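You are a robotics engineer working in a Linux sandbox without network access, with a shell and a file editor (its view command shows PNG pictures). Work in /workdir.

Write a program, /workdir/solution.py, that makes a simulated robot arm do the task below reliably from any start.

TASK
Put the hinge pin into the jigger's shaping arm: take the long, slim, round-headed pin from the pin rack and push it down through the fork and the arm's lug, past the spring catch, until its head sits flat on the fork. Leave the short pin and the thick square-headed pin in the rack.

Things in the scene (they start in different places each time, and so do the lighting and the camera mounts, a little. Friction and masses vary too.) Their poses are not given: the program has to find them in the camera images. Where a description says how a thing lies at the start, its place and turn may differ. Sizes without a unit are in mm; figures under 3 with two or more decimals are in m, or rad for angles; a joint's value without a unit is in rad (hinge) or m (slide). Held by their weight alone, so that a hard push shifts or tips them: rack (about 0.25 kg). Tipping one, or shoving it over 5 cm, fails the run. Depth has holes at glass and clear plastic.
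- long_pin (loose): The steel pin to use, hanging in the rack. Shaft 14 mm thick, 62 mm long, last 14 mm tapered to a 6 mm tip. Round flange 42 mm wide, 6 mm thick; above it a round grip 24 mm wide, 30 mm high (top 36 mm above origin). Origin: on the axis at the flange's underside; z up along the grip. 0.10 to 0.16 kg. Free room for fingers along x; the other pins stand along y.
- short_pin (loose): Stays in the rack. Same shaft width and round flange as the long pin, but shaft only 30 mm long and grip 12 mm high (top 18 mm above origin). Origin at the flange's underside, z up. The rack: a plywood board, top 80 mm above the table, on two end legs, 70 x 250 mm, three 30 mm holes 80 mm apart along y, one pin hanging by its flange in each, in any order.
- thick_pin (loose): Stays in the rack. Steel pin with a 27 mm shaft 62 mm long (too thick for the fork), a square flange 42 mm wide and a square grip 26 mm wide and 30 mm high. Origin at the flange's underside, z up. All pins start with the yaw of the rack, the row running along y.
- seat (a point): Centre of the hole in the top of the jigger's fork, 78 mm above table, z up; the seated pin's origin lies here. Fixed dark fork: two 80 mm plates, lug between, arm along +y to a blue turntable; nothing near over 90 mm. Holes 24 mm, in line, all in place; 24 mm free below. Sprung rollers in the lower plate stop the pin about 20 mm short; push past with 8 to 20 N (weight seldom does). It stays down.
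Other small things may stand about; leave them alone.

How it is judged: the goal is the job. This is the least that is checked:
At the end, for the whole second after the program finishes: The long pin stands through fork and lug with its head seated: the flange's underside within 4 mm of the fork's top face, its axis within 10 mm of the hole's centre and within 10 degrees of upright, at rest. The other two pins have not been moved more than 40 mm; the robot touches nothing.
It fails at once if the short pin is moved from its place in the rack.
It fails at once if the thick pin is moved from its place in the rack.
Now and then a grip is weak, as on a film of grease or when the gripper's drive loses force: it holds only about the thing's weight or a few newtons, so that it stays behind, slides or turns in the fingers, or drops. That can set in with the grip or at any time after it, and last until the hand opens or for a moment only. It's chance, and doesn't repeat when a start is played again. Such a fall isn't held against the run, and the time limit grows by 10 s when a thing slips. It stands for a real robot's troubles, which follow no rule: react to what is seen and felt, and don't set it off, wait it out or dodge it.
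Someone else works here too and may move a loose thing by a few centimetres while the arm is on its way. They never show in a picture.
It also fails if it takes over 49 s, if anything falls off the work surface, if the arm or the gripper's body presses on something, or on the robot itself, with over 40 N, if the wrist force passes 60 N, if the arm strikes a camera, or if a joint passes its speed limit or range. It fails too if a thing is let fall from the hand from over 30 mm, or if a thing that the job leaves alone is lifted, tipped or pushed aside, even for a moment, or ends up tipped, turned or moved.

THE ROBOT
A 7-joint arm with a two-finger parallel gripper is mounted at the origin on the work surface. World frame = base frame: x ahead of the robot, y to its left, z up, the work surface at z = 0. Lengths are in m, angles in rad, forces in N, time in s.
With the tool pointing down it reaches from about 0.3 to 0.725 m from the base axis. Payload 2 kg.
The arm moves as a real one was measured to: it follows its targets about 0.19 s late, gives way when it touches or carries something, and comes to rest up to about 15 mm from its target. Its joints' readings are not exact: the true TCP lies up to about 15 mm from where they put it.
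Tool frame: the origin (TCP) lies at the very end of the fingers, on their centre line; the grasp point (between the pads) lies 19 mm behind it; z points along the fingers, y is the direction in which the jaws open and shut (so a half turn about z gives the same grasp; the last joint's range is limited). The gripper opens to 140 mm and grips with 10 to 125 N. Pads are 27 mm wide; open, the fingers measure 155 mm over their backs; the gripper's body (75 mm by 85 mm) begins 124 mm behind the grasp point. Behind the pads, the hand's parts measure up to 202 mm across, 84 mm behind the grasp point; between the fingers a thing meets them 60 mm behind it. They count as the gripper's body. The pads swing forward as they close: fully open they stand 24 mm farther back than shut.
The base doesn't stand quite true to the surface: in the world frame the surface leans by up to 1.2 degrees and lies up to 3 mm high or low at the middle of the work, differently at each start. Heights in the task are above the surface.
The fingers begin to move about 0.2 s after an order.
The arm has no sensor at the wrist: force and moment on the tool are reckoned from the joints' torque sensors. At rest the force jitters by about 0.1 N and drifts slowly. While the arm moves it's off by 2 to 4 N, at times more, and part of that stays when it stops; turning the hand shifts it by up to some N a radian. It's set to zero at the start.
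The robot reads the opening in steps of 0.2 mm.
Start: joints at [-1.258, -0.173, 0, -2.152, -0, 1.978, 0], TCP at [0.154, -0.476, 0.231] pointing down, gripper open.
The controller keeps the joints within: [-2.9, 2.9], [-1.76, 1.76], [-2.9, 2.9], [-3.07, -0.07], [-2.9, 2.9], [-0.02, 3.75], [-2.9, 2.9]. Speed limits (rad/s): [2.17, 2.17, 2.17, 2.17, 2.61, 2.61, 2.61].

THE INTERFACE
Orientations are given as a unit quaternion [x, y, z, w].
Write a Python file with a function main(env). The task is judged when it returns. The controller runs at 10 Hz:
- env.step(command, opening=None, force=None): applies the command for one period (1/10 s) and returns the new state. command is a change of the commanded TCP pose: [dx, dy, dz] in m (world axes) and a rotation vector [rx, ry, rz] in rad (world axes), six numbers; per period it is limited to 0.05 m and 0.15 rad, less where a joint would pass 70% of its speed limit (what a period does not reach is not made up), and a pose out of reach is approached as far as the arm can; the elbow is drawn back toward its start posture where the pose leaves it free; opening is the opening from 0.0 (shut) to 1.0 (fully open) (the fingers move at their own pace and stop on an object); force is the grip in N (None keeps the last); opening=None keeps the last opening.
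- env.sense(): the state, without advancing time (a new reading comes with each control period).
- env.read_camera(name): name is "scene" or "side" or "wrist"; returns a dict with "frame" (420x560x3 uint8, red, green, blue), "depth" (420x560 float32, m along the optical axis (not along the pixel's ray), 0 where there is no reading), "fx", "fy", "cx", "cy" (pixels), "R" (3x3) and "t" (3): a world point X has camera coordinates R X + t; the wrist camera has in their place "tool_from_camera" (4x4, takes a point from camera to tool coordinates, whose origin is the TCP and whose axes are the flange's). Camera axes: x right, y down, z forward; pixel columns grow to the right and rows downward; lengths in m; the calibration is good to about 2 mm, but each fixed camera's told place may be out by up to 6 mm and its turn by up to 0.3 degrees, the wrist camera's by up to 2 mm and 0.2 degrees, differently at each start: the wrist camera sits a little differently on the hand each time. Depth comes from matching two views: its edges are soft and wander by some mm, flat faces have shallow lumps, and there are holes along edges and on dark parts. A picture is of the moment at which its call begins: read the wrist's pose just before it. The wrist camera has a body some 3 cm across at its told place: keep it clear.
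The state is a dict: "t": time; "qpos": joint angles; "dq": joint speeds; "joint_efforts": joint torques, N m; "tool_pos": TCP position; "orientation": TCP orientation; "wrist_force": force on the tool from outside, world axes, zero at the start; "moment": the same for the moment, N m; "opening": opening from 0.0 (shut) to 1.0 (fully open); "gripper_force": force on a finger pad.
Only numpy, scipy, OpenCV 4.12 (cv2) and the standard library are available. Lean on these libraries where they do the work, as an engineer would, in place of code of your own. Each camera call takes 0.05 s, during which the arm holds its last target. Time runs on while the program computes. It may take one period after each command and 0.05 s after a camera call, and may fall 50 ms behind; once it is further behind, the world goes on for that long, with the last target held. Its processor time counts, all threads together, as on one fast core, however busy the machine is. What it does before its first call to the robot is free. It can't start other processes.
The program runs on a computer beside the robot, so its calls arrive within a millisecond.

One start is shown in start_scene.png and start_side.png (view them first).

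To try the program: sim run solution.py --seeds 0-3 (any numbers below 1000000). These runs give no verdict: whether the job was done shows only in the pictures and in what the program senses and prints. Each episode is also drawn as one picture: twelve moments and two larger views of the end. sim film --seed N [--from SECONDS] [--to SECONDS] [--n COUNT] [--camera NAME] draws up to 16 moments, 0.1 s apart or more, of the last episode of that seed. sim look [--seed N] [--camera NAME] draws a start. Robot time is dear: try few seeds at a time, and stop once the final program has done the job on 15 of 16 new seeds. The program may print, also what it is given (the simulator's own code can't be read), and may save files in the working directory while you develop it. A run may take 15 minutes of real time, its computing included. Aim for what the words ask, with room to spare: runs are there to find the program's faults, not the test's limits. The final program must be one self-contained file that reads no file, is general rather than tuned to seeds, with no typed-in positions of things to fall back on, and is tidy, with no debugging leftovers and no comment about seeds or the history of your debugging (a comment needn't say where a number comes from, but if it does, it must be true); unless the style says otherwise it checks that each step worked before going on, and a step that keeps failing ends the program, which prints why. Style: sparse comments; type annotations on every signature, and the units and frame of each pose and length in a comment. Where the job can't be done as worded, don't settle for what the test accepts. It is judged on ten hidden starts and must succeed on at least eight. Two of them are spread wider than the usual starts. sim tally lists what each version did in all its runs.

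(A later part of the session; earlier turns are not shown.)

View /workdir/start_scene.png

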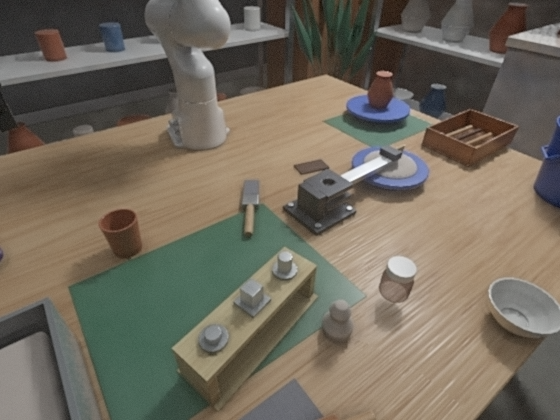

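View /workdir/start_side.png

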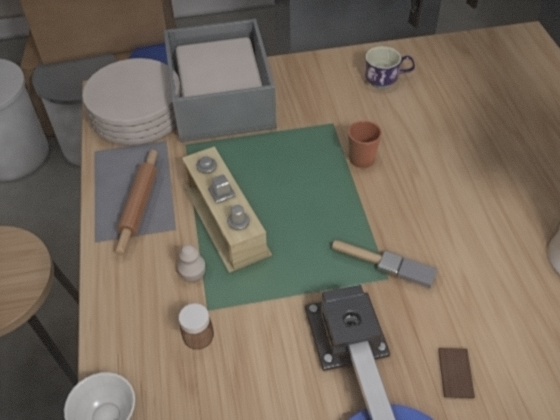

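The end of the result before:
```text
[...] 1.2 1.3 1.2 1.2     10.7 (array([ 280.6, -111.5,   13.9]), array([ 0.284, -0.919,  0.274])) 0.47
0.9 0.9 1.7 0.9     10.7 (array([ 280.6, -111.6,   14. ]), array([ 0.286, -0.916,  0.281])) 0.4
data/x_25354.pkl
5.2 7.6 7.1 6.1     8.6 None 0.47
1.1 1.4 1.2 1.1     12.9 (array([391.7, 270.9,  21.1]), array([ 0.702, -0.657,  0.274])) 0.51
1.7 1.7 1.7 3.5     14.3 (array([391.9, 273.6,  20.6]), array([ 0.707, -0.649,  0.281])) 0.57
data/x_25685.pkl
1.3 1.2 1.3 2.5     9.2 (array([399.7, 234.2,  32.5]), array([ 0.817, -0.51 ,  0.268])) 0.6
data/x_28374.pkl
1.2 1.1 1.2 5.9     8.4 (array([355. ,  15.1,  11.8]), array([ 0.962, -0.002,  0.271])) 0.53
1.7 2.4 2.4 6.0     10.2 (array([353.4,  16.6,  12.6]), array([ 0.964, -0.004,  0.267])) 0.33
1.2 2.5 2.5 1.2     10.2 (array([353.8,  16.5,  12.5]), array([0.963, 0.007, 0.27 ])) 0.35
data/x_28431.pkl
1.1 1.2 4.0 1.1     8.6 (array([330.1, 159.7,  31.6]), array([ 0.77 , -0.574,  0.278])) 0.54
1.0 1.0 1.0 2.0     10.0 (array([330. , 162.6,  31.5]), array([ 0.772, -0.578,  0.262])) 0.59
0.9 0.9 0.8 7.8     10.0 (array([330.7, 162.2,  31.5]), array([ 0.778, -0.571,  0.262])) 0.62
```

```bash
cd /workdir; python3 - <<'E'
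s=open('solution.py').read()
def rep(a,b):
    global s
    assert s.count(a)==1,(s.count(a),a); s=s.replace(a,b)
rep("misfit < 0.0035","misfit < 0.0032")
i=s.index("    def upright_hand(self)"); j=s.index("    def withdraw(")
s=s[:i]+'''    @property
    def yaw(self) -> float:
        return float(swing_and_yaw(self.arm.reference)[3])

'''+s[j:]
rep('''def swing_and_yaw(''','''def down_over(place: Array, yaw: float) -> Rot:
    """Pointing down over `place` (m, x and y), as near to `yaw` as the last joint comfortably turns."""
    bearing = np.arctan2(place[1], place[0])
    return pointing_down(np.clip(yaw, bearing - 2.4, bearing + 2.4))


def is_upright(hand: Pose) -> bool:
    return angle(hand.r.apply(UP), -UP) < UPRIGHT_SLANT


def swing_and_yaw(''')
rep("UPRIGHT_SLANT = 0.3  # rad between fingers and shaft, up to which a grip counts as upright","UPRIGHT_SLANT = 0.3  # rad of slant up to which the hand, or a grip, counts as upright")
rep('''        yaws = (self.scene.rack_yaw - np.pi / 2, self.scene.rack_yaw + np.pi / 2)
        self.across_rack = min(map(pointing_down, yaws), key=lambda r: (r * self.arm.pose.r.inv()).magnitude())
''','''        yaws = (self.scene.rack_yaw - np.pi / 2, self.scene.rack_yaw + np.pi / 2)
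        self.pick_yaw = min(yaws, key=lambda yaw: abs(yaw - self.yaw))  # the jaws close across the rack
''')
rep("pin, view = self.find_pin([self.scene.rack])","pin, view = self.find_pin(self.views_around([self.scene.rack]))")
rep("self.find_pin([self.arm.pose.p[:2], self.scene.rack, self.seat[:2]])","self.find_pin(self.views_from_here())")
rep("        if arm.pose.r.apply(UP)[2] > -0.95:\n            arm.move(backed_off","        if not is_upright(arm.pose):\n            arm.move(backed_off")
i=s.index("    def look_from_above("); j=s.index("            pin = (find_standing(view, self.seat")
s=s[:i]+'''    def look_down(self, place: Array, height: float, yaw: float, aside: float = 0.03) -> View:
        """Look down on `place` (m, x and y), the TCP at `height` and `aside` out of the camera's way (m)."""
        r = down_over(place, yaw)
        target = place[:2] + r.apply([aside, 0.0, 0.0])[:2]
        reach = np.linalg.norm(target)
        self.arm.move(Pose(np.r_[target * np.clip(reach, 0.36, 0.70) / reach, self.floor + height], r), 0.45, LOOK_GAP)
        self.arm.settle(0.012)
        view = self.arm.look()
        self.floor = view.floor
        return view

    def views_around(self, places: list[Array]) -> Iterator[View]:
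        """Views of `places` (m, x and y), then of their surroundings."""
        visited: list[Array] = []
        for offset, place in product(([0.0, 0.0], [-0.16, -0.06], [0.16, -0.06], [-0.1, 0.16], [0.0, -0.12]), places):
            if all(np.linalg.norm(place + offset - other) > 0.08 for other in visited):
                visited.append(place + offset)
                yield self.look_down(visited[-1], SEARCH_HEIGHT, self.pick_yaw)

    def views_from_here(self) -> Iterator[View]:
        here = self.arm.pose
        yield self.arm.look()
        if not is_upright(here):
            yield self.look_down(here.p, CLEAR_HEIGHT, self.yaw)
        yield from self.views_around([here.p[:2], self.scene.rack, self.seat[:2]])

    def find_pin(self, views: Iterator[View]) -> tuple[Pin, View]:
        """The first sight of the long pin: in the fork, in the rack or fallen."""
        for view in views:
'''+s[j:]
i=s.index("    def track_lying("); j=s.index("    def measure_held(")
s=s[:i]+'''    def track_lying(self, pin: Pin) -> tuple[Pin, View]:
        """Follow a fallen pin until it has stopped rolling."""
        for _ in range(8):
            view = self.arm.look()
            before, pin = pin, find_lying(view, pin.origin, 0.05) or pin
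            if pin is not before and np.linalg.norm(pin.origin - before.origin) < 0.003:
                return pin, view
            self.arm.step(self.arm.reference)
        raise Setback("the fallen pin is not at rest where it was seen")

'''+s[j:]
rep("arm, r = self.arm, self.across_rack","arm, r = self.arm, pointing_down(self.pick_yaw)")
rep('''            self.hang_back(now, home)
            raise Setback("the grip was weak, so the pin was hung back")
''','''            if self.hang_back(now, home):
                raise Setback("the grip was weak, so the pin was hung back")
''')
rep('''    def hang_back(self, held: Pin, home: Array) -> None:
        """Lower the pin until its origin is back at `home` (m)."""
        arm = self.arm
''','''    def hang_back(self, held: Pin, home: Array) -> bool:
        """Lower the pin until its origin is back at `home` (m); if it will not go, raise it again."""
        arm, raised = self.arm, self.arm.reference
''')
rep('''        if arm.pose.p[2] - goal.p[2] > 0.02:
            raise Failure("the pin does not go back into the rack")
''','''        if arm.pose.p[2] - goal.p[2] < 0.02:
            return True
        arm.move(raised, 0.2, guard=self.check_hold)
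        return False
''')
rep('''        if view.hand.r.apply(UP)[2] > -0.95 or np.hypot(local[0] + 0.04, local[1]) > 0.12:
            r = self.upright_hand()
            self.look_from_above(pin.origin + r.apply([0.03, 0.0, 0.0]), CLEAR_HEIGHT, r)
            pin, view = self.track_lying(pin)
''','''        if not is_upright(view.hand) or np.hypot(local[0] + 0.06, local[1]) > 0.1:
            self.look_down(pin.origin, CLEAR_HEIGHT, self.yaw, aside=0.06)
        pin, view = self.track_lying(pin)
''')
rep('''    def yaw_to(self, goal: Pose) -> float:
        return abs(swing_and_yaw(goal)[3] - swing_and_yaw(self.arm.reference)[3])

''','')
rep('''        for _, grasp in sorted(grasps, key=lambda entry: entry[0] + 0.15 * self.yaw_to(entry[1])):''','''        yaw = self.yaw
        for _, grasp in sorted(grasps, key=lambda entry: entry[0] + 0.15 * abs(swing_and_yaw(entry[1])[3] - yaw)):''')
rep("holding_upright(held, self.upright_hand(), above)","holding_upright(held, down_over(above, self.yaw), above)")
rep("arm, r = self.arm, self.upright_hand()","arm, r = self.arm, down_over(pin.origin, self.yaw)")
open('solution.py','w').write(s)
E
wc -l solution.py; awk 'length>120{print FILENAME": "FNR}' solution.py; sed -n '/^# -* planning/,$p' solution.py
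```

```bash
cd /workdir; sed -n '1,/^# -* planning/p' solution.py
```

```text
1075 solution.py
# ---------------------------------------------------------------- planning

def hand_points(camera: Array) -> Array:
    """Points (m, tool frame) filling the narrowly open pads' sweep, the links, body, wrist and camera."""
    pad = (PAD_HALF_WIDTH + 0.001, NARROW_GAP / 4 + 0.001, 0.031)
    blocks = (  # centre, half size, spacing
        ((0.0, NARROW_GAP / 4 + 0.01, -0.031), pad, 0.006),
        ((0.0, -NARROW_GAP / 4 - 0.01, -0.031), pad, 0.006),
        ((0.0, 0.0, -0.1), (0.025, 0.072, 0.042), 0.012),
        ((0.0, 0.0, -0.19), (0.05, 0.055, 0.055), 0.025),
        ((0.0, 0.0, -0.33), (0.085, 0.085, 0.09), 0.04),
        (camera, (0.03, 0.03, 0.03), 0.02),
    )
    return np.vstack([
        np.add(centre, list(product(*(np.linspace(-h, h, int(2 * h / spacing) + 2) for h in half))))
        for centre, half, spacing in blocks])


def backed_off(hand: Pose, distance: float) -> Pose:
    return hand.shifted(hand.r.apply([0.0, 0.0, -distance]))


class Obstacles:
    """Everything but the long pin, from a wrist view and, where that is blind, from the survey."""

    def __init__(self, view: View, pin: Pin, surveyed: HeightMap) -> None:
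        around = view.near(pin.origin, 0.08)
        on_pin = np.zeros(around.shape, np.uint8)
        on_pin[around] = pin.distance(view.points[around]) < 0.003
        on_pin, on_hand = (cv2.dilate(np.uint8(mask), np.ones((7, 7), np.uint8)) > 0 for mask in (on_pin, view.is_hand))
        on_edge = cv2.morphologyEx(view.shot["depth"], cv2.MORPH_GRADIENT, np.ones((3, 3), np.uint8)) > 0.015
        self.heights = HeightMap(view.points[~(on_pin | on_hand | on_edge)] - view.floor * UP, 0.003)
        cells = self.heights.cells()
        coarse = surveyed.at(cells)
        # The fixed cameras see lumps on bare table, and what the pin hides is taken to be bare.
        by_pin = np.linalg.norm(cells - pin.at(-0.01)[:2], axis=-1) < 0.06
        coarse[by_pin | (np.abs(coarse) < 0.011)] = 0.0
        self.heights.grid = np.where(self.heights.grid > -0.5, self.heights.grid, coarse)
        self.floor = view.floor
        self.hand = hand_points(view.shot["tool_from_camera"][:3, 3])

    def admit(self, hand: Pose) -> bool:
        """Whether the hand can come to this pose along its fingers without touching anything."""
        for distance in np.linspace(0.0, APPROACH, 4):
            points = hand.r.apply(self.hand) + backed_off(hand, distance).p
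            if np.any(points[:, 2] - self.floor < self.heights.at(points).clip(0) + 0.001):
                return False
        return True

    def bare_places(self) -> Array:
        """x and y (m) of places, well within reach, with bare table all around."""
        room = ndimage.distance_transform_edt(ndimage.binary_closing(self.heights.between(-0.5, 0.005)))
        places = self.heights.cells()[::10, ::10][room[::10, ::10] * self.heights.cell > 0.055]
        return places[np.abs(np.linalg.norm(places, axis=1) - 0.52) < 0.14]


def grasp_across(pin: Pin, along: float, depth: float, slant: float, side: int) -> Pose:
    """Hand pose on a lying pin: TCP `depth` (m) below its axis, fingers at `slant` to its tip's direction."""
    jaws = unit(np.cross(pin.axis, UP))
    below = np.cross(pin.axis, jaws)
    fingers = np.sin(slant) * below - np.cos(slant) * pin.axis
    return Pose(pin.at(along) + depth * below,
                Rot.from_matrix(np.c_[np.cross(side * jaws, fingers), side * jaws, fingers]))


def slanted_grasps(pin: Pin) -> Iterator[tuple[float, Pose]]:
    """Cost and pose of the grasps of a lying pin's head from which it can be turned upright."""
    for slant, depth, side in product(np.radians(np.arange(30, 66, 5)), (0.008, 0.005, 0.002), (-1, 1)):
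        grasp = grasp_across(pin, FLANGE_TOP + 0.004 + PAD_HALF_WIDTH * np.sin(slant), depth, slant, side)
        tilt = angle(grasp.r.apply(UP), -UP)
        # A camera on the shaft's side ends up low, and must still look down on the fork's hole.
        camera_low = grasp.r.apply([1.0, 0.0, 0.0]) @ pin.axis > 0
        if tilt < np.radians(56) and not (camera_low and slant > np.radians(41)):
            yield slant ** 2 + 0.6 * tilt ** 2 - 60 * depth, grasp


def plain_grasps(pin: Pin) -> Iterator[tuple[float, Pose]]:
    """Cost and pose of the grasps, on head or shaft, that are good only for moving a lying pin."""
    holds = (  # along the pin (m), depth (m), slant (degrees): the pads clear the table once it lies tip down
        (0.025, 0.007, 75), (0.025, 0.007, 90), (0.025, 0.007, 105), (0.032, 0.005, 90),
        (-0.018, 0.005, 75), (-0.018, 0.005, 90), (-0.028, 0.004, 75), (-0.028, 0.004, 85),
    )
    for (along, depth, slant), side in product(holds, (-1, 1)):
        grasp = grasp_across(pin, along, depth, np.radians(slant), side)
        yield angle(grasp.r.apply(UP), -UP) ** 2 - 60 * depth, grasp


def holding_upright(held: Pin, r: Rot, origin: Array) -> Pose:
    """The hand pose nearest to `r` that stands the held pin (tool frame) upright at `origin`."""
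    r = turn(r.apply(held.axis), UP) * r
    return Pose(origin - r.apply(held.origin), r)


def slant_of(held: Pin) -> float:
    """Angle (rad) between the fingers and a held pin's shaft."""
    return angle(held.axis, -UP)


def with_clear_view(view: View, hand: Pose, target: Array, radius: float) -> Pose:
    """`hand`, moved sideways until neither it nor its load hides anything within `radius` (m) of `target`."""
    hidden = cv2.dilate(np.uint8(view.is_hand | (view.height > 0.125)), np.ones((5, 5), np.uint8))
    bearings = np.linspace(0.0, 2 * np.pi, 24)
    ring = radius * np.c_[np.cos(bearings), np.sin(bearings), np.zeros(24)]
    to_tool = hand.r.as_matrix()
    disc = (target + np.vstack([ring, ring * 0.66, ring * 0.33]) - hand.p) @ to_tool
    steps = np.arange(-18, 19) * 0.01
    offsets = np.array(list(product(steps, steps, [0.0])))
    pixels = view.pixels(disc - (offsets @ to_tool)[:, None])
    offsets = offsets[~ndimage.map_coordinates(hidden, pixels, order=0, cval=1).any(axis=1)]
    if not len(offsets):
        raise Failure("the hand hides the fork from every side")
    return hand.shifted(offsets[np.linalg.norm(offsets, axis=1).argmin()])


# ---------------------------------------------------------------- motion

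class Arm:
    """Follows reference poses, making up for the offsets that friction and load leave."""

    def __init__(self, env: Any, level: Rot) -> None:
        self.env, self.level = env, level
        self.state = env.sense()
        self.tilt_error = Rot.identity()  # from the read to the true orientation
        self.ordered_gap, self.ordered_force = self.gap, GRIP_FORCE  # m, N
        self.resynchronise()

    def resynchronise(self) -> None:
        """Take the present pose as the commanded one."""
        self.command = Pose(self.pose.p, self.tilt_error.inv() * self.pose.r)
        self.references = deque([self.pose] * 4, maxlen=4)
        self.trim = np.zeros(6)  # m and rad
        self.turning = np.zeros(7)  # -1 to 1: the way each joint was last driven

    @property
    def pose(self) -> Pose:
        return Pose(self.level.apply(self.state["tool_pos"]),
                    self.tilt_error * self.level * Rot.from_quat(self.state["orientation"]))

    @property
    def reference(self) -> Pose:
        return self.references[-1]

    @property
    def force(self) -> Array:
        """N, on the tool, table frame."""
        return self.level.apply(self.state["wrist_force"])

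    @property
    def gap(self) -> float:
        """m between the pads."""
        return self.state["opening"] * STROKE

    def step(self, reference: Pose, in_contact: bool = False) -> None:
        """One period toward `reference`; in contact, the arm is left to give way."""
        joints = np.array(self.state["qpos"])
        jacobian = kinematics(joints)[1]
        if not in_contact:
            change = joint_change(joints, jacobian, self.reference.motion_to(reference))
            self.turning = np.clip(self.turning + change / 0.002, -1.0, 1.0)
        offset = self.trim + jacobian @ (JOINT_STICTION * self.turning)
        command = Pose(reference.p + offset[:3], self.tilt_error.inv() * Rot.from_rotvec(offset[3:]) * reference.r)
        motion = self.level.inv().apply(self.command.motion_to(command).reshape(2, 3)).ravel()
        self.state = self.env.step(motion, opening=self.ordered_gap / STROKE, force=self.ordered_force)
        self.command = command
        self.references.append(reference)
        if not in_contact:
            # The arm runs two and a quarter periods behind; the trim learns less while it moves fast.
            pace = self.references[0].motion_to(self.references[1])
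            error = self.pose.motion_to(self.references[1]) - 0.25 * pace
            limits, gains = np.repeat([0.006, 0.03], 3), np.repeat([0.25, 0.15], 3)
            self.trim += gains * error.clip(-limits, limits) / (1.0 + np.sum((pace / limits) ** 2) / 4)

    def move(self, goal: Pose, speed: float = 0.35, gap: float | None = None, guard: Guard | None = None) -> None:
        """Go straight to `goal` at up to `speed` (m/s), opening to `gap` (m) on the way."""
        self.ordered_gap = self.ordered_gap if gap is None else gap
        for pose in path(self.reference, goal, speed):
            self.step(pose)
            if guard:
                guard()

    def settle(self, tolerance: float, guard: Guard | None = None) -> None:
        """Wait until the TCP rests within `tolerance` (m) of the reference, or as near as it gets."""
        goal = self.reference
        for _ in range(2):
            for count in range(8):
                before = self.pose.p
                self.step(goal)
                if guard:
                    guard()
                if count and max(np.linalg.norm(self.pose.p - at) for at in (goal.p, before)) < tolerance:
                    return
            if np.linalg.norm(self.pose.p - goal.p) < 0.015:
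                return
            # The controller has cut some commands short, and does not make up for that.
            self.resynchronise()
            self.move(goal, 0.2, guard=guard)
        raise Failure("the arm does not reach its target")

    def halt(self) -> None:
        """Bring the reference back to where the hand is, which also takes the load off a contact."""
        for pose in path(self.reference, Pose(self.pose.p, self.reference.r), 0.35):
            self.step(pose, in_contact=True)

    def work_fingers(self, gap: float, force: float, periods: int) -> None:
        self.ordered_gap, self.ordered_force = gap, force
        for _ in range(periods):
            self.step(self.reference, in_contact=True)

    def close(self) -> None:
        self.work_fingers(0.0, GRIP_FORCE, 5)

    def release(self, gap: float) -> None:
        """Ease the grip before opening to `gap` (m), so that nothing springs loose."""
        self.work_fingers(0.0, RELEASE_FORCE, 2)
        self.work_fingers(gap, RELEASE_FORCE, 5)

    def look(self) -> View:
        self.state = self.env.sense()
        view = View(self.env.read_camera("wrist"), self.pose, self.gap)
        self.tilt_error = view.correction * self.tilt_error
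        return view

    def can_follow(self, *waypoints: Pose) -> bool:
        return reachable(np.array(self.state["qpos"]), [self.pose, *waypoints])

    def touch_guard(self) -> Guard:
        """A guard that stops the arm when the force on the tool departs from its present value."""
        unloaded = self.force

        def guard() -> None:
            if np.linalg.norm(self.force - unloaded) > TOUCH_FORCE:
                self.halt()
                raise Setback("the hand touched something")
        return guard


# ---------------------------------------------------------------- the job

class Job:
    def __init__(self, env: Any) -> None:
        self.scene = survey(env)
        self.arm = Arm(env, self.scene.level)
        self.floor = self.arm.look().floor  # m, z of the surface
        self.seat = np.r_[self.scene.fork, self.floor + FORK_HEIGHT]  # m, centre of the fork's hole
        self.regrips = 0
        yaws = (self.scene.rack_yaw - np.pi / 2, self.scene.rack_yaw + np.pi / 2)
        self.pick_yaw = min(yaws, key=lambda yaw: abs(yaw - self.yaw))  # the jaws close across the rack

    def run(self) -> None:
        pin, view = self.find_pin(self.views_around([self.scene.rack]))
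        for _ in range(ATTEMPTS):
            try:
                self.advance(pin, view)
            except Setback as setback:
                print(f"Setback at {self.arm.state['t']:.1f} s: {setback}.")
            self.withdraw()
            pin, view = self.find_pin(self.views_from_here())
            if self.is_seated(pin, view):
                print("The long pin is seated in the fork.")
                return
        raise Failure(f"the pin is not seated after {ATTEMPTS} attempts")

    def advance(self, pin: Pin, view: View) -> None:
        """Bring the pin, wherever it is, as far toward its seat as one grip allows."""
        if self.in_fork(pin):
            self.press_head(pin)
            return
        held = self.take_from_rack(pin) if pin.axis[2] > 0.9 else self.take_lying(pin, view)
        # A slanted hand would twist under the push, so it leaves the pin standing on the catch.
        if held and slant_of(self.insert(held)) < UPRIGHT_SLANT:
            self.push()

    def in_fork(self, pin: Pin) -> bool:
        return bool(pin.axis[2] > 0.9 and np.linalg.norm(pin.origin[:2] - self.seat[:2]) < 0.04)

    def is_seated(self, pin: Pin, view: View) -> bool:
        z = plate_z(view, pin.origin)
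        return self.in_fork(pin) and z is not None and abs(pin.origin[2] - z) < 0.0015

    @property
    def yaw(self) -> float:
        return float(swing_and_yaw(self.arm.reference)[3])

    def withdraw(self) -> None:
        """Let go and back away, until the fingertips are above everything near."""
        arm = self.arm
        low = arm.pose.p[2] < self.floor + 0.07
        if arm.ordered_gap == 0.0:
            arm.release(NARROW_GAP if low else PICK_GAP)
        if not is_upright(arm.pose):
            arm.move(backed_off(arm.reference, APPROACH), 0.25)
        arm.move(arm.reference.at_z(max(arm.reference.p[2], self.floor + CLEAR_HEIGHT)), 0.3)
        arm.step(arm.reference)

    # Finding the pin

    def look_down(self, place: Array, height: float, yaw: float, aside: float = 0.03) -> View:
        """Look down on `place` (m, x and y), the TCP at `height` and `aside` out of the camera's way (m)."""
        r = down_over(place, yaw)
        target = place[:2] + r.apply([aside, 0.0, 0.0])[:2]
        reach = np.linalg.norm(target)
        self.arm.move(Pose(np.r_[target * np.clip(reach, 0.36, 0.70) / reach, self.floor + height], r), 0.45, LOOK_GAP)
        self.arm.settle(0.012)
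        view = self.arm.look()
        self.floor = view.floor
        return view

    def views_around(self, places: list[Array]) -> Iterator[View]:
        """Views of `places` (m, x and y), then of their surroundings."""
        visited: list[Array] = []
        for offset, place in product(([0.0, 0.0], [-0.16, -0.06], [0.16, -0.06], [-0.1, 0.16], [0.0, -0.12]), places):
            if all(np.linalg.norm(place + offset - other) > 0.08 for other in visited):
                visited.append(place + offset)
                yield self.look_down(visited[-1], SEARCH_HEIGHT, self.pick_yaw)

    def views_from_here(self) -> Iterator[View]:
        here = self.arm.pose
        yield self.arm.look()
        if not is_upright(here):
            yield self.look_down(here.p, CLEAR_HEIGHT, self.yaw)
        yield from self.views_around([here.p[:2], self.scene.rack, self.seat[:2]])

    def find_pin(self, views: Iterator[View]) -> tuple[Pin, View]:
        """The first sight of the long pin: in the fork, in the rack or fallen."""
        for view in views:
            pin = (find_standing(view, self.seat, 0.04) or find_racked(view, self.scene.rack)
                   or find_lying(view, view.hand.p, 0.35))
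            if pin:
                return pin, view
        raise Failure("the long pin is nowhere to be seen")

    def track_standing(self, pin: Pin) -> Pin:
        for _ in range(3):
            found = find_standing(self.arm.look(), pin.origin, 0.06)
            if found:
                return found
        raise Setback("the pin is no longer where it was seen")

    def track_lying(self, pin: Pin) -> tuple[Pin, View]:
        """Follow a fallen pin until it has stopped rolling."""
        for _ in range(8):
            view = self.arm.look()
            before, pin = pin, find_lying(view, pin.origin, 0.05) or pin
            if pin is not before and np.linalg.norm(pin.origin - before.origin) < 0.003:
                return pin, view
            self.arm.step(self.arm.reference)
        raise Setback("the fallen pin is not at rest where it was seen")

    def measure_held(self, expected: Pin) -> tuple[Pin, View]:
        for _ in range(4):
            view = self.arm.look()
            held = find_held(view, expected)
            if held:
                return held, view
            self.arm.step(self.arm.reference)
            self.check_hold()
        raise Failure("something is between the fingers, but it does not look like the pin")

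    # Taking the pin

    def check_hold(self) -> None:
        if self.arm.gap < 0.007:
            raise Setback("the pin has slipped out of the fingers")

    def grip(self, pin: Pin) -> Pin:
        """Close the hand on `pin` and return it in the tool frame, centred between the pads."""
        held = pin.seen_from(self.arm.pose)
        self.arm.close()
        if not 0.007 < self.arm.gap < 0.03:
            raise Setback("the fingers did not close on the pin's head or shaft")
        return Pin(held.origin * [1, 0, 1], unit(held.axis * [1, 0, 1]))

    def grip_standing(self, pin: Pin) -> Pin:
        arm, r = self.arm, pointing_down(self.pick_yaw)
        for _ in range(4):
            above = Pose(pin.at(PIN_TOP + 0.022), r)
            arm.move(above, gap=PICK_GAP + 0.01)
            arm.settle(0.004)
            pin = self.track_standing(pin)
            if np.linalg.norm(pin.origin[:2] - arm.pose.p[:2]) > 0.012:
                continue
            guard = arm.touch_guard()
            arm.move(Pose(pin.at(FLANGE_TOP + FLANGE_CLEARANCE), r), 0.1, PICK_GAP, guard)
            arm.settle(0.0025, guard)
            pin = self.track_standing(pin)
            if np.linalg.norm(pin.at(FLANGE_TOP + FLANGE_CLEARANCE) - arm.pose.p) < 0.005:
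                return self.grip(pin)
            arm.move(arm.reference.at_z(above.p[2]))
        raise Setback("the hand could not be brought around the pin")

    def take_from_rack(self, pin: Pin) -> Pin:
        """Lift the pin out; if the grip proves weak on the way up, hang it back to grip afresh."""
        arm = self.arm
        held = self.grip_standing(pin)
        home = arm.pose.p + arm.pose.r.apply(held.origin)
        arm.move(arm.reference.shifted((self.floor + CARRY_HEIGHT - home[2]) * UP), 0.2, guard=self.check_hold)
        now, _ = self.measure_held(held)
        slid = np.linalg.norm(now.at(PIN_TIP) - held.at(PIN_TIP)) > 0.009
        if (slid or arm.state["gripper_force"] < GRIP_FORCE / 2) and self.regrips < 2:
            self.regrips += 1
            if self.hang_back(now, home):
                raise Setback("the grip was weak, so the pin was hung back")
        return now

    def hang_back(self, held: Pin, home: Array) -> bool:
        """Lower the pin until its origin is back at `home` (m); if it will not go, raise it again."""
        arm, raised = self.arm, self.arm.reference
        goal = holding_upright(held, arm.reference.r, home + 0.003 * UP)
        arm.move(goal.shifted((0.01 - PIN_TIP) * UP), 0.2, guard=self.check_hold)
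        arm.settle(0.004, self.check_hold)
        self.lower(goal, 0.12)
        if arm.pose.p[2] - goal.p[2] < 0.02:
            return True
        arm.move(raised, 0.2, guard=self.check_hold)
        return False

    def take_lying(self, pin: Pin, view: View) -> Pin | None:
        """Pick up a fallen pin, or, if it lies awkwardly for that, just lay it in a better place."""
        local = pin.seen_from(view.hand).origin
        if not is_upright(view.hand) or np.hypot(local[0] + 0.06, local[1]) > 0.1:
            self.look_down(pin.origin, CLEAR_HEIGHT, self.yaw, aside=0.06)
        pin, view = self.track_lying(pin)
        obstacles = Obstacles(view, pin, self.scene.heights)
        grasp = self.choose_grasp(slanted_grasps(pin), obstacles)
        if grasp:
            return self.grip_lying(pin, grasp, CARRY_HEIGHT)
        grasp = self.choose_grasp(plain_grasps(pin), obstacles)
        if grasp is None:
            raise Failure("the fallen pin lies where the hand cannot take it")
        self.set_aside(self.grip_lying(pin, grasp, CLEAR_HEIGHT), obstacles)
        return None

    def way_to(self, grasp: Pose) -> list[Pose]:
        near = backed_off(grasp, APPROACH)
        return [near.at_z(max(near.p[2], self.floor + CLEAR_HEIGHT)), near, grasp]

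    def choose_grasp(self, grasps: Iterator[tuple[float, Pose]], obstacles: Obstacles) -> Pose | None:
        yaw = self.yaw
        for _, grasp in sorted(grasps, key=lambda entry: entry[0] + 0.15 * abs(swing_and_yaw(entry[1])[3] - yaw)):
            if obstacles.admit(grasp) and self.arm.can_follow(*self.way_to(grasp)):
                return grasp
        return None

    def grip_lying(self, pin: Pin, grasp: Pose, height: float) -> Pin:
        """Take the pin with `grasp`, lift the TCP to `height` (m) and return the pin in the tool frame."""
        arm = self.arm
        high, near, _ = self.way_to(grasp)
        arm.move(high, gap=NARROW_GAP)
        arm.step(high)
        guard = arm.touch_guard()
        arm.move(near, 0.25, guard=guard)
        arm.settle(0.004, guard)
        along = (grasp.p - pin.origin) @ pin.axis
        now = refit_lying(arm.look(), pin)
        if now is None:
            raise Setback("the fallen pin has moved")
        guard = arm.touch_guard()
        arm.move(grasp.shifted(now.at(along) - pin.at(along)), 0.09, guard=guard)
        arm.settle(0.0025, guard)
        held = self.grip(now)
        arm.move(arm.reference.at_z(self.floor + height), 0.3, guard=self.check_hold)
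        return held

    def set_aside(self, held: Pin, obstacles: Obstacles) -> None:
        """Lay the pin on bare table, tip down, so that a slanted grasp can take it."""
        arm = self.arm
        hand = arm.reference
        axis = hand.r.apply(held.axis)
        heading = unit(axis * [1, 1, 0])
        # The flange has to touch first: the least bounce rocks the pin back onto its head.
        pitch = LYING_PITCH - 0.05
        tip_down = turn(axis, heading * np.cos(pitch) + UP * np.sin(pitch)) * hand.r
        options = list(product(obstacles.bare_places(), np.radians([0, 30, -30, 60, -60, 90, -90, 135, -135, 180])))
        for place, yaw in sorted(options, key=lambda o: np.linalg.norm(o[0] - hand.p[:2]) + 0.1 * abs(o[1]))[:300]:
            r = Rot.from_euler("z", yaw) * tip_down
            pin = Pin(np.r_[place, self.floor + FLANGE_RADIUS], r.apply(held.axis))
            goal = Pose(pin.origin - r.apply(held.origin), r)
            side = np.sign(r.apply([0.0, 1.0, 0.0]) @ np.cross(pin.axis, UP))
            regrasp = grasp_across(pin, 0.02, 0.008, np.radians(40), side)
            high = goal.at_z(hand.p[2])
            if (obstacles.admit(goal) and obstacles.admit(regrasp)
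                    and arm.can_follow(high, goal, *self.way_to(regrasp))):
                arm.move(high, guard=self.check_hold)
                arm.move(goal.shifted(0.02 * UP), 0.25, guard=self.check_hold)
                self.lower(goal.shifted(-0.02 * UP), 0.05)
                return
        raise Failure("there is no room to lay the fallen pin down")

    # Putting the pin in

    def upright_over_fork(self, held: Pin, view: View) -> Pose:
        """A hand pose that holds the pin upright over the fork, and from which it can be put in."""
        arm = self.arm
        above = np.r_[self.seat[:2], self.floor + CARRY_HEIGHT]
        if slant_of(held) < UPRIGHT_SLANT:
            return holding_upright(held, down_over(above, self.yaw), above)
        upright = holding_upright(held, arm.reference.r, above).r
        hand = hand_points(view.shot["tool_from_camera"][:3, 3])
        for yaw in sorted(np.radians(np.arange(-160, 181, 20)), key=abs):
            pose = holding_upright(held, Rot.from_euler("z", yaw) * upright, above)
            seated = pose.shifted(self.seat - above)
            points = seated.r.apply(hand) + seated.p
            behind_pads = points[hand[:, 2] < -0.07]
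            if (np.all(behind_pads[:, 2] - self.floor > self.scene.heights.at(behind_pads) + 0.01)
                    and arm.can_follow(with_clear_view(view, pose, self.seat, 0.036), seated)):
                return pose
        raise Failure("the arm cannot stand the pin over the fork with this grip")

    def carry(self, held: Pin) -> Pin:
        """Bring the pin upright over the fork, and measure both it and the hole from there."""
        held, view = self.measure_held(held)
        pose = self.upright_over_fork(held, view)
        for radius in (0.036, 0.05, 0.065):
            self.arm.move(with_clear_view(view, pose, self.seat, radius), guard=self.check_hold)
            self.arm.settle(0.01, self.check_hold)
            held, view = self.measure_held(held)
            hole = find_hole(view, self.seat)
            if hole is not None:
                self.seat, self.floor = hole, view.floor
                return held
        raise Failure("the fork's hole cannot be made out")

    def lower(self, goal: Pose, speed: float) -> None:
        """Lower the held pin to `goal` at up to `speed` (m/s), stopping where it meets something."""
        unloaded = self.arm.force
        for pose in path(self.arm.reference, goal, speed) + [goal] * 2:
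            self.arm.step(pose)
            self.check_hold()
            if self.arm.force[2] - unloaded[2] > 0.7 * TOUCH_FORCE:
                self.arm.halt()
                return

    def insert(self, held: Pin) -> Pin:
        """Put the pin into the hole, down to about the catch; returns it in the tool frame."""
        arm = self.arm
        for sideways in (0.0, 0.0, 0.007, -0.007):
            held = self.carry(held)
            aim = self.seat + sideways * unit(np.cross(arm.pose.r.apply([0.0, 1.0, 0.0]), UP))
            entry = holding_upright(held, arm.reference.r, aim + (0.012 - PIN_TIP) * UP)
            arm.move(entry, 0.2, guard=self.check_hold)
            arm.settle(0.0035, self.check_hold)
            self.lower(entry.shifted(-0.05 * UP), 0.08)
            if entry.p[2] - arm.pose.p[2] > 0.035:
                return held
            print("The pin's tip missed the hole.")
            arm.move(arm.reference.at_z(entry.p[2] + 0.045), guard=self.check_hold)
        raise Failure("the pin does not go into the hole")

    def push(self) -> None:
        """Push down until the full force is held, giving way to side loads, then take the load off."""
        arm = self.arm
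        unloaded, periods_loaded = arm.force, 0
        for _ in range(55):
            load = arm.force - unloaded
            periods_loaded = periods_loaded + 1 if load[2] > PUSH_FORCE else 0
            if periods_loaded == 3 or load[2] > PUSH_FORCE + 12:
                break
            aside = np.clip(0.0004 * (load[:2] - load[:2].clip(-2.0, 2.0)), -0.002, 0.002)
            down = 0.0025 * np.clip((PUSH_FORCE + 4 - load[2]) / 6, 0.0, 1.0)
            arm.step(arm.reference.shifted(np.r_[aside, -down]), in_contact=True)
        arm.halt()

    def press_head(self, pin: Pin) -> None:
        """Press a pin that stands in the fork home with the shut fingers, which leaves it free to right itself."""
        arm, r = self.arm, down_over(pin.origin, self.yaw)
        arm.move(Pose(pin.at(PIN_TOP + 0.02), r), gap=PICK_GAP + 0.01)
        arm.settle(0.005)
        pin = self.track_standing(pin)
        arm.close()
        arm.move(Pose(pin.at(PIN_TOP + 0.004), r), 0.06)
        arm.settle(0.003)
        self.push()
        arm.move(arm.reference.shifted(0.015 * UP))


def main(env: Any) -> None:
    try:
        Job(env).run()
    except Failure as failure:
        print(f"Stopped: {failure}.")
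```

```text
"""Take the long pin from the rack and seat it in the jigger's fork.

Lengths are in m, angles in rad, forces in N, times in s. Unless a comment says
otherwise, positions and poses are in the table frame: the robot's base frame,
turned about its origin so that z is normal to the work surface. A height is
measured from that surface. The tool frame has its origin at the fingertips
(TCP), z along the fingers and y along the jaws' travel.
"""
from __future__ import annotations

from collections import deque
from collections.abc import Callable, Iterator
from dataclasses import dataclass
from itertools import combinations, product
from typing import Any

import cv2
import numpy as np
from scipy import ndimage
from scipy.optimize import least_squares
from scipy.spatial.transform import Rotation as Rot

cv2.setNumThreads(1)

Array = np.ndarray
Guard = Callable[[], None]

UP = np.array([0.0, 0.0, 1.0])
PERIOD = 0.1  # s

# The long pin: m along its axis from the flange's underside, and radii in m.
PIN_TOP, FLANGE_TOP, PIN_TIP = 0.036, 0.006, -0.062
GRIP_RADIUS, FLANGE_RADIUS, SHAFT_RADIUS = 0.012, 0.021, 0.007
PIN_PARTS = (  # radius, from, to
    (GRIP_RADIUS, FLANGE_TOP, PIN_TOP),
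    (FLANGE_RADIUS, 0.0, FLANGE_TOP),
    (SHAFT_RADIUS, PIN_TIP + 0.006, 0.0),
)
ROUND_HEAD_SPAN = 0.029  # m; the round head spans 24 mm, the square one 37 mm
RACK_PITCH = 0.080  # m between the rack's holes
LYING_PITCH = 0.29  # rad; a lying pin rests on its flange and one of its ends

# Heights, m.
FORK_HEIGHT = 0.078
CARRY_HEIGHT = 0.200  # of the pin's origin; its tip then clears the other pins
CLEAR_HEIGHT = 0.160  # of the TCP, above everything near
SEARCH_HEIGHT = 0.210  # of the TCP

# The hand, m.
STROKE = 0.140
PAD_HALF_WIDTH = 0.0135
LOOK_GAP, PICK_GAP, NARROW_GAP = 0.100, 0.056, 0.042
FLANGE_CLEARANCE = 0.005  # from the fingertips down to the flange
APPROACH = 0.045  # straight run along the fingers into a grasp

GRIP_FORCE, RELEASE_FORCE, TOUCH_FORCE, PUSH_FORCE = 60.0, 10.0, 9.0, 28.0  # N
UPRIGHT_SLANT = 0.3  # rad of slant up to which the hand, or a grip, counts as upright
ATTEMPTS = 6

# The arm: modified DH rows (a in m, d in m, alpha in rad), the last ending at the TCP.
LINKS = (
    (0.0, 0.333, 0.0), (0.0, 0.0, -np.pi / 2), (0.0, 0.316, np.pi / 2),
    (0.0825, 0.0, np.pi / 2), (-0.0825, 0.384, -np.pi / 2), (0.0, 0.0, np.pi / 2),
    (0.088, 0.351, np.pi / 2),
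)
# rad; the joints' ranges less a margin, larger where the arm would stretch out or fold up.
JOINT_LOW = np.array([-2.7, -1.6, -2.7, -2.85, -2.7, 0.7, -2.8])
JOINT_HIGH = np.array([2.7, 1.6, 2.7, -0.75, 2.7, 3.6, 2.8])
JOINT_STICTION = np.array([0.0, 0.0, 0.0, 0.0, 0.009, 0.009, 0.011])  # rad that friction holds a joint back


class Setback(Exception):
    """A step went wrong; the job can go on once the pin has been found again."""


class Failure(Exception):
    """The job cannot go on."""


# ---------------------------------------------------------------- geometry

@dataclass(frozen=True)
class Pose:
    p: Array  # m, table frame
    r: Rot  # tool frame to table frame

    def shifted(self, offset: Array) -> Pose:
        return Pose(self.p + offset, self.r)

    def at_z(self, z: float) -> Pose:
        return self.shifted((z - self.p[2]) * UP)

    def motion_to(self, goal: Pose) -> Array:
        """Translation (m) and rotation vector (rad), in the table frame's axes."""
        return np.r_[goal.p - self.p, (goal.r * self.r.inv()).as_rotvec()]


@dataclass(frozen=True)
class Pin:
    origin: Array  # m, flange's underside; table frame, or tool frame for a held pin
    axis: Array  # unit vector toward the head, same frame

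    def at(self, along: float) -> Array:
        return self.origin + along * self.axis

    def seen_from(self, hand: Pose) -> Pin:
        """This pin (table frame) in the tool frame of `hand`."""
        return Pin(hand.r.inv().apply(self.origin - hand.p), hand.r.inv().apply(self.axis))

    def distance(self, points: Array) -> Array:
        """Signed distance (m) of points from the pin's surface."""
        along = (points - self.origin) @ self.axis
        radial = np.linalg.norm(points - self.origin - along[..., None] * self.axis, axis=-1)
        parts = []
        for radius, low, high in PIN_PARTS:
            dr, da = radial - radius, np.maximum(low - along, along - high)
            parts.append(np.hypot(dr.clip(0), da.clip(0)) + np.maximum(dr, da).clip(None, 0))
        return np.min(parts, axis=0)


def unit(vector: Array) -> Array:
    return vector / np.linalg.norm(vector)


def angle(a: Array, b: Array) -> float:
    return float(np.arccos(np.clip(a @ b, -1.0, 1.0)))


def turn(source: Array, target: Array) -> Rot:
    """The smallest rotation that takes one direction into the other."""
    return Rot.align_vectors([target], [source])[0]


def pointing_down(yaw: float) -> Rot:
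    return Rot.from_euler("xz", [np.pi, yaw])


def down_over(place: Array, yaw: float) -> Rot:
    """Pointing down over `place` (m, x and y), as near to `yaw` as the last joint comfortably turns."""
    bearing = np.arctan2(place[1], place[0])
    return pointing_down(np.clip(yaw, bearing - 2.4, bearing + 2.4))


def is_upright(hand: Pose) -> bool:
    return angle(hand.r.apply(UP), -UP) < UPRIGHT_SLANT


def swing_and_yaw(pose: Pose) -> Array:
    """Tilt (rotation vector) and yaw of the tool, the yaw unwrapped as the last joint needs."""
    swing = turn(-UP, pose.r.apply(UP))
    x_axis = (swing.inv() * pose.r).apply([1.0, 0.0, 0.0])
    bearing = np.arctan2(pose.p[1], pose.p[0])
    yaw = (np.arctan2(x_axis[1], x_axis[0]) - bearing + np.pi) % (2 * np.pi) - np.pi + bearing
    return np.append(swing.as_rotvec(), yaw)


def path(start: Pose, goal: Pose, speed: float) -> list[Pose]:
    """One pose per period along a straight, smoothly timed move; peak `speed` in m/s."""
    first, last = swing_and_yaw(start), swing_and_yaw(goal)
    length = np.linalg.norm(goal.p - start.p)
    duration = max(1.5 * length / speed, np.sqrt(6.0 * length), 2 * PERIOD,
                   1.8 * np.linalg.norm((last - first)[:3]), 1.1 * abs(last[3] - first[3]))
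    u = np.linspace(0.0, 1.0, int(np.ceil(duration / PERIOD)) + 1)[1:]
    poses = []
    for share in u * u * (3 - 2 * u):
        angles = first + share * (last - first)
        poses.append(Pose(start.p + share * (goal.p - start.p),
                          Rot.from_rotvec(angles[:3]) * pointing_down(angles[3])))
    return poses


def kinematics(joints: Array) -> tuple[Array, Array]:
    """The TCP's 4x4 pose (m, base frame) and its Jacobian."""
    frame, frames = np.eye(4), []
    for (a, d, alpha), q in zip(LINKS, joints):
        c, s, ca, sa = np.cos(q), np.sin(q), np.cos(alpha), np.sin(alpha)
        frame = frame @ [[c, -s, 0, a], [s * ca, c * ca, -sa, -sa * d],
                         [s * sa, c * sa, ca, ca * d], [0, 0, 0, 1]]
        frames.append(frame)
    axes, origins = np.array(frames)[:, :3, 2], np.array(frames)[:, :3, 3]
    return frame, np.vstack([np.cross(axes, frame[:3, 3] - origins).T, axes.T])


def joint_change(joints: Array, jacobian: Array, motion: Array) -> Array:
    """Joint motion (rad) for a small TCP motion (m, rad), with the elbow drawn back as the controller does."""
    elbow = -0.03 * joints[2] * np.eye(7)[2]
    damped = jacobian @ jacobian.T + 1e-4 * np.eye(6)
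    return elbow + jacobian.T @ np.linalg.solve(damped, motion - jacobian @ elbow)


def reachable(joints: Array, waypoints: list[Pose]) -> bool:
    """Whether the arm, now at `joints`, can follow the waypoints well inside its ranges."""
    for start, goal in zip(waypoints, waypoints[1:]):
        for pose in path(start, goal, 0.4)[::-2][::-1]:
            for _ in range(2):
                frame, jacobian = kinematics(joints)
                error = Pose(frame[:3, 3], Rot.from_matrix(frame[:3, :3])).motion_to(pose)
                joints = joints + joint_change(joints, jacobian, error)
            if np.linalg.norm(error) > 0.03 or np.any((joints < JOINT_LOW) | (joints > JOINT_HIGH)):
                return False
    return True


# ---------------------------------------------------------------- perception

def camera_points(shot: dict[str, Any]) -> Array:
    """One point per pixel (m, camera frame), NaN where there is no depth."""
    depth = np.where(shot["depth"] > 0, shot["depth"], np.nan)
    rows, columns = np.ogrid[:depth.shape[0], :depth.shape[1]]
    return np.dstack([depth * (columns - shot["cx"]) / shot["fx"],
                      depth * (rows - shot["cy"]) / shot["fy"], depth])


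def fit_table(points: Array) -> tuple[Array, float]:
    """Normal of the work surface and its distance (m) from the origin of the points' frame."""
    points = points[::6, ::6].reshape(-1, 3)
    points = points[(np.abs(points[:, 2]) < 0.04) & (np.hypot(points[:, 0], points[:, 1]) < 0.9)]
    if len(points) < 200:
        raise Failure("the work surface is not in view")
    design = np.c_[points[:, :2], np.ones(len(points))]
    plane = np.array([0.0, 0.0, np.median(points[:, 2])])
    for tolerance in (0.015, 0.008, 0.005, 0.003):
        near = np.abs(design @ plane - points[:, 2]) < tolerance
        plane = np.linalg.lstsq(design[near], points[near, 2], rcond=None)[0]
    return unit(np.r_[-plane[:2], 1.0]), float(plane[2])


class HeightMap:
    """The greatest height (m) seen in each cell of a grid on the table; -1 where unseen."""

    CORNER = np.array([0.10, -0.60])  # m, table frame
    SIZE = np.array([0.80, 1.20])  # m

    def __init__(self, points: Array, cell: float) -> None:
        """`points` hold x, y and height; `cell` is the grid's pitch in m."""
        self.cell = cell
        self.grid = np.full(np.round(self.SIZE / cell).astype(int), -1.0, np.float32)
        points = points[points[..., 2] < 0.16]
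        index = ((points[:, :2] - self.CORNER) // cell).astype(int)
        inside = np.all((index >= 0) & (index < self.grid.shape), axis=1)
        np.maximum.at(self.grid, tuple(index[inside].T), points[inside, 2].astype(np.float32))
        closed = cv2.morphologyEx(self.grid, cv2.MORPH_CLOSE, np.ones((3, 3), np.uint8))
        self.grid = np.where(self.grid < -0.5, closed, self.grid)

    def at(self, points: Array) -> Array:
        index = ((points[..., :2] - self.CORNER) // self.cell).astype(int)
        index = index.clip(0, np.array(self.grid.shape) - 1)
        return self.grid[index[..., 0], index[..., 1]]

    def cells(self) -> Array:
        """x and y (m) of every cell's centre."""
        return self.CORNER + (np.dstack(np.indices(self.grid.shape)) + 0.5) * self.cell

    def between(self, low: float, high: float) -> Array:
        return ((self.grid > low) & (self.grid < high)).astype(np.float32)

    def match(self, layers: list[tuple[Array, Callable[[Array, Array], Array]]]) -> tuple[Array, float, float]:
        """Place (m), yaw and score at which the layers best fill their shapes (x, y -> mask)."""
        steps = np.arange(-33, 34) * self.cell
        x, y = np.meshgrid(steps, steps, indexing="ij")
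        cells, found = self.cells().reshape(-1, 2), []
        for yaw in np.radians(np.arange(-90, 90, 6)):
            score = np.zeros_like(self.grid)
            for layer, shape in layers:
                mask = shape(x * np.cos(yaw) + y * np.sin(yaw), y * np.cos(yaw) - x * np.sin(yaw))
                score += cv2.filter2D(layer, -1, np.float32(mask / mask.sum()), borderType=cv2.BORDER_CONSTANT)
            found.append((cells[score.argmax()], yaw, score.max()))
        return max(found, key=lambda match: match[2])


def box(x: Array, y: Array, half_x: float, half_y: float) -> Array:
    return (np.abs(x) < half_x) & (np.abs(y) < half_y)


@dataclass(frozen=True)
class Survey:
    """What the fixed cameras show at the start; places are good to about 2 cm."""

    level: Rot  # base frame to table frame
    heights: HeightMap
    rack: Array  # m, x and y of the rack's centre
    rack_yaw: float
    fork: Array  # m, x and y of the fork's hole


def survey(env: Any) -> Survey:
    shots = [env.read_camera(name) for name in ("scene", "side")]
    clouds = [(camera_points(shot) - shot["t"]) @ shot["R"] for shot in shots]
    planes = [fit_table(cloud) for cloud in clouds]
    level = turn(unit(sum(normal for normal, _ in planes)), UP)
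    heights = HeightMap(np.array([np.dstack([cloud @ level.as_matrix()[:2].T, cloud @ normal - offset])
                                  for cloud, (normal, offset) in zip(clouds, planes)]), 0.005)
    tall = heights.between(0.068, 0.16)
    rack, rack_yaw, rack_score = heights.match([
        (heights.between(0.068, 0.125), lambda x, y: box(x, y, 0.035, 0.125)),
        (-tall, lambda x, y: box(x, y, 0.06, 0.15) & ~box(x, y, 0.04, 0.13))])
    x, y = np.moveaxis((heights.cells() - rack) @ Rot.from_euler("z", rack_yaw).as_matrix()[:2, :2], -1, 0)
    off_rack = ~box(x, y, 0.045, 0.135)
    fork, _, fork_score = heights.match([
        (heights.between(0.068, 0.09) * off_rack, lambda x, y: box(x, y + 0.008, 0.04, 0.048)),
        (-tall * off_rack, lambda x, y: box(x, y + 0.008, 0.065, 0.073) & ~box(x, y + 0.008, 0.045, 0.053)),
        (0.5 * heights.between(0.045, 0.075) * off_rack, lambda x, y: box(x, y - 0.09, 0.012, 0.04))])
    if rack_score < 0.55 or fork_score < 0.8:
        raise Failure("the fixed cameras do not show both the rack and the fork")
    return Survey(level, heights, rack, rack_yaw, fork)


class View:
    """A picture from the wrist camera, as a point for each pixel."""

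    def __init__(self, shot: dict[str, Any], hand: Pose, gap: float) -> None:
        """`hand` is the tool's pose as read and `gap` the opening in m."""
        self.shot = shot
        mount = shot["tool_from_camera"]
        self.local = camera_points(shot) @ mount[:3, :3].T + mount[:3, 3]  # m, tool frame
        # The surface is level, so whatever slope it shows is an error in the hand's read tilt.
        normal, offset = fit_table(self.local @ hand.r.as_matrix().T + hand.p)
        self.correction = turn(normal, UP)
        self.hand = Pose(hand.p, self.correction * hand.r)
        self.floor = hand.p[2] - (hand.p @ normal - offset)  # m, z of the surface
        x, y, z = np.moveaxis(self.local, -1, 0)
        pads = (z < 0.003) & box(x, np.abs(y) - gap / 2 - 0.008, 0.02, 0.013)
        self.is_hand = pads | ((z < -0.045) & box(x, y, 0.06, 0.12))
        self.points = self.local @ self.hand.r.as_matrix().T + hand.p  # m, table frame
        self.points[self.is_hand] = np.nan
        self.height = self.points[..., 2] - self.floor

    def near(self, centre: Array, radius: float) -> Array:
        return np.hypot(self.points[..., 0] - centre[0], self.points[..., 1] - centre[1]) < radius

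    def pixels(self, local: Array) -> Array:
        """Row and column of points given in m in the tool frame."""
        shot, mount = self.shot, self.shot["tool_from_camera"]
        x, y, z = np.moveaxis((local - mount[:3, 3]) @ mount[:3, :3], -1, 0)
        return np.array([y / z * shot["fy"] + shot["cy"], x / z * shot["fx"] + shot["cx"]])


def outline(points: Array) -> tuple[Array, float, float]:
    """Centre (m), area (m^2) and greatest span (m) of the points' hull, seen from above."""
    hull = cv2.convexHull(np.float32(points[:, :2] * 1e3))
    moments = cv2.moments(hull)
    centre = np.array([moments["m10"], moments["m01"]]) / max(moments["m00"], 1e-6)
    return centre * 1e-3, moments["m00"] * 1e-6, 2e-3 * cv2.minEnclosingCircle(hull)[1]


def find_heads(view: View, centre: Array, radius: float) -> list[tuple[float, Pin]]:
    """Span (m) and pose of each tall upright pin head in full view near `centre`, narrowest first."""
    raised = np.uint8(view.near(centre, radius + 0.03) & (view.height > 0.107) & (view.height < 0.15))
    count, labels = cv2.connectedComponents(cv2.medianBlur(raised, 3))
    by_hand = cv2.dilate(np.uint8(view.is_hand), np.ones((7, 7), np.uint8)) > 0
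    heads = []
    for label in range(1, count):
        blob = (labels == label) & (raised > 0)
        if blob.sum() < 100:
            continue
        blob &= view.height > np.percentile(view.height[blob], 80) - 0.006
        middle, area, span = outline(view.points[blob])
        whole = 300e-6 < area < 950e-6 and area > 0.42 * span ** 2 and not by_hand[blob].any()
        if whole and np.linalg.norm(middle - centre[:2]) < radius:
            heads.append((span, Pin(np.r_[middle, np.median(view.points[blob][:, 2]) - PIN_TOP], UP)))
    return sorted(heads, key=lambda head: head[0])


def find_standing(view: View, centre: Array, radius: float) -> Pin | None:
    heads = find_heads(view, centre, radius)
    return heads[0][1] if heads and heads[0][0] < ROUND_HEAD_SPAN else None


def find_racked(view: View, rack: Array) -> Pin | None:
    """The long pin, if both it and the plainly wider square head are seen in the rack."""
    for (span, pin), (other_span, other) in combinations(find_heads(view, rack, 0.2), 2):
        holes_apart = np.linalg.norm(pin.origin - other.origin) / RACK_PITCH
        in_one_row = min(abs(holes_apart - 1), abs(holes_apart - 2)) < 0.2
        if in_one_row and span < min(ROUND_HEAD_SPAN, other_span - 0.003):
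            return pin
    return None


def plate_z(view: View, centre: Array) -> float | None:
    """z (m) of the fork's top face around `centre`."""
    plate = view.near(centre, 0.04) & ~view.near(centre, 0.025) & (np.abs(view.height - FORK_HEIGHT) < 0.005)
    return float(np.median(view.points[plate][:, 2])) if plate.sum() > 200 else None


def find_hole(view: View, guess: Array) -> Array | None:
    """Centre (m) of the round gap in the fork's top face."""
    z = plate_z(view, guess)
    if z is None:
        return None
    on_plate = view.near(guess, 0.08) & (np.abs(view.points[..., 2] - z) < 0.003)
    contours, tree = cv2.findContours(cv2.medianBlur(np.uint8(on_plate), 3), cv2.RETR_CCOMP, cv2.CHAIN_APPROX_NONE)
    for index, contour in enumerate(contours):
        pixels = tuple(contour[:, 0, ::-1].T)
        rim = view.points[pixels][on_plate[pixels]]
        if tree[0, index, 3] >= 0 and len(rim) > 25:
            centre, area, span = outline(rim)
            if 400e-6 < area < 900e-6 and span < 0.038:
                return np.r_[centre, z]
    return None


def fit_pin(points: Array, guess: Pin) -> Pin:
    """The pin whose surface best fits the points near `guess`."""
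    across = np.linalg.svd(guess.axis[None])[2][1:]

    def moved(change: Array) -> Pin:
        return Pin(guess.origin + change[:3], unit(guess.axis + change[3:] @ across))

    def residuals(change: Array, chosen: Array) -> Array:
        gaps = moved(change).distance(chosen)
        return np.r_[0.002 * np.tanh(gaps / 0.002), 0.3 * change[:3], 0.003 * change[3:]]

    points = points[np.linalg.norm(points - guess.origin, axis=-1) < 0.08]
    change = np.zeros(5)
    for reach in (0.007, 0.005, 0.003):
        chosen = points[moved(change).distance(points) < reach]
        change = least_squares(residuals, change, args=(chosen[::1 + len(chosen) // 500],),
                               x_scale=[1, 1, 1, 30, 30], ftol=1e-3, max_nfev=20).x
    return moved(change)


def best_fit(points: Array, guesses: list[Pin]) -> Pin | None:
    """The best of the guesses, refined, if enough of the points lie on it."""
    sample = points[::1 + len(points) // 400]
    pin = fit_pin(points, min(guesses, key=lambda guess: np.abs(guess.distance(sample)).clip(0, 0.003).sum()))
    return pin if np.sum(np.abs(pin.distance(points)) < 0.002) > 300 else None


def find_held(view: View, expected: Pin) -> Pin | None:
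    """The pin between the fingers (tool frame), which may have slid or turned from `expected`."""
    x, y, z = np.moveaxis(view.local, -1, 0)
    off_pads = (np.abs(y) < 0.008) | (z > 0.003) | (np.abs(x) > 0.017)
    points = view.local[box(x, y, 0.08, 0.025) & (np.abs(z - 0.02) < 0.06) & off_pads & ~(view.height < 0.125)]
    pivot = expected.at(0.02)
    guesses = []
    for twist, dx, dz in product(np.radians([0, -10, 10, -20, 20]), (0, -0.005, 0.005), np.arange(-1, 6) * 0.004):
        axis = Rot.from_euler("y", twist).apply(expected.axis)
        guesses.append(Pin(pivot + [dx, 0.0, dz] - 0.02 * axis, axis))
    return best_fit(points, guesses)


def lying_misfit(heights: HeightMap, origins: Array, axes: Array) -> Array:
    """How badly (m) a lying pin agrees with the map, for each origin (x, y, height) and each axis."""
    crest = [(s, w, GRIP_RADIUS) for s in (0.013, 0.029) for w in (-0.006, 0.0, 0.006)]
    crest += [(0.003, w, FLANGE_RADIUS) for w in (-0.012, -0.006, 0.0, 0.006, 0.012)]
    crest += [(s, 0.0, SHAFT_RADIUS) for s in np.linspace(-0.048, -0.012, 6)]
    beside = [(s, side * w, 0.0) for s, w in ((0.028, 0.02), (-0.022, 0.016), (-0.045, 0.016)) for side in (-1, 1)]
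    along, across, radius = np.array(crest + beside + [(0.047, 0.0, 0.0), (-0.073, 0.0, 0.0)]).T[..., None]
    sides = np.cross(axes, UP)
    sides /= np.linalg.norm(sides, axis=-1, keepdims=True)
    offsets = (along * axes[:, None] + across * sides[:, None]
               + np.sqrt((radius ** 2 - across ** 2).clip(0)) * np.cross(sides, axes)[:, None])
    misfits = []
    for offset in offsets:
        samples = origins[:, None] + offset
        excess = heights.at(samples) - samples[..., 2]
        misfits.append(np.abs(excess[:, :len(crest)]).clip(0, 0.01).mean(axis=1)
                       + 0.6 * excess[:, len(crest):].clip(0, 0.01).mean(axis=1))
    return np.transpose(misfits)


def find_lying(view: View, centre: Array, radius: float) -> Pin | None:
    """A grey pin lying on its side near `centre`, on the table or on top of something."""
    region = view.near(centre, radius + 0.08)
    heights = HeightMap(view.points[region] - view.floor * UP, 0.002)
    grey = cv2.cvtColor(cv2.blur(view.shot["frame"], (3, 3)), cv2.COLOR_RGB2HSV)[..., 1] < 75
    bumps = HeightMap(view.points[grey & view.near(centre, radius)] - view.floor * UP, 0.004)
    cells = bumps.cells()
    origins = np.vstack([np.insert(cells[bumps.between(height + 0.012, height + 0.024) > 0], 2, height, axis=1)
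                         for height in np.arange(0.02, 0.101, 0.008)])
    if not len(origins):
        return None
    pitch_and_yaw = list(product((-LYING_PITCH, 0.0, LYING_PITCH), np.radians(np.arange(0, 360, 10))))
    axes = Rot.from_euler("yz", pitch_and_yaw).apply([1.0, 0.0, 0.0])
    misfits = lying_misfit(heights, origins, axes)
    points = view.points[region & grey & (view.height > 0.008)]
    found = []
    for _ in range(4):
        place, direction = np.unravel_index(misfits.argmin(), misfits.shape)
        pin = fit_pin(points, Pin(origins[place] + view.floor * UP, axes[direction]))
        misfit = lying_misfit(heights, pin.origin[None] - view.floor * UP, pin.axis[None]).item()
        if misfit < 0.0032:
            found.append((misfit, pin))
        misfits[np.linalg.norm(origins - origins[place], axis=1) < 0.005] = np.inf
    return min(found, key=lambda entry: entry[0])[1] if found else None


def refit_lying(view: View, pin: Pin) -> Pin | None:
    """A closer measurement of a lying pin, part of which the fingers may hide; None if it has moved."""
    points = view.points[view.near(pin.origin, 0.08) & (view.height > 0.008)]
    shifts = np.linspace(-0.008, 0.008, 5)
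    now = best_fit(points, [Pin(pin.origin + shift, pin.axis) for shift in product(shifts, shifts, shifts[1:4])])
    return now if now and angle(now.axis, pin.axis) < 0.2 else None


# ---------------------------------------------------------------- planning
```

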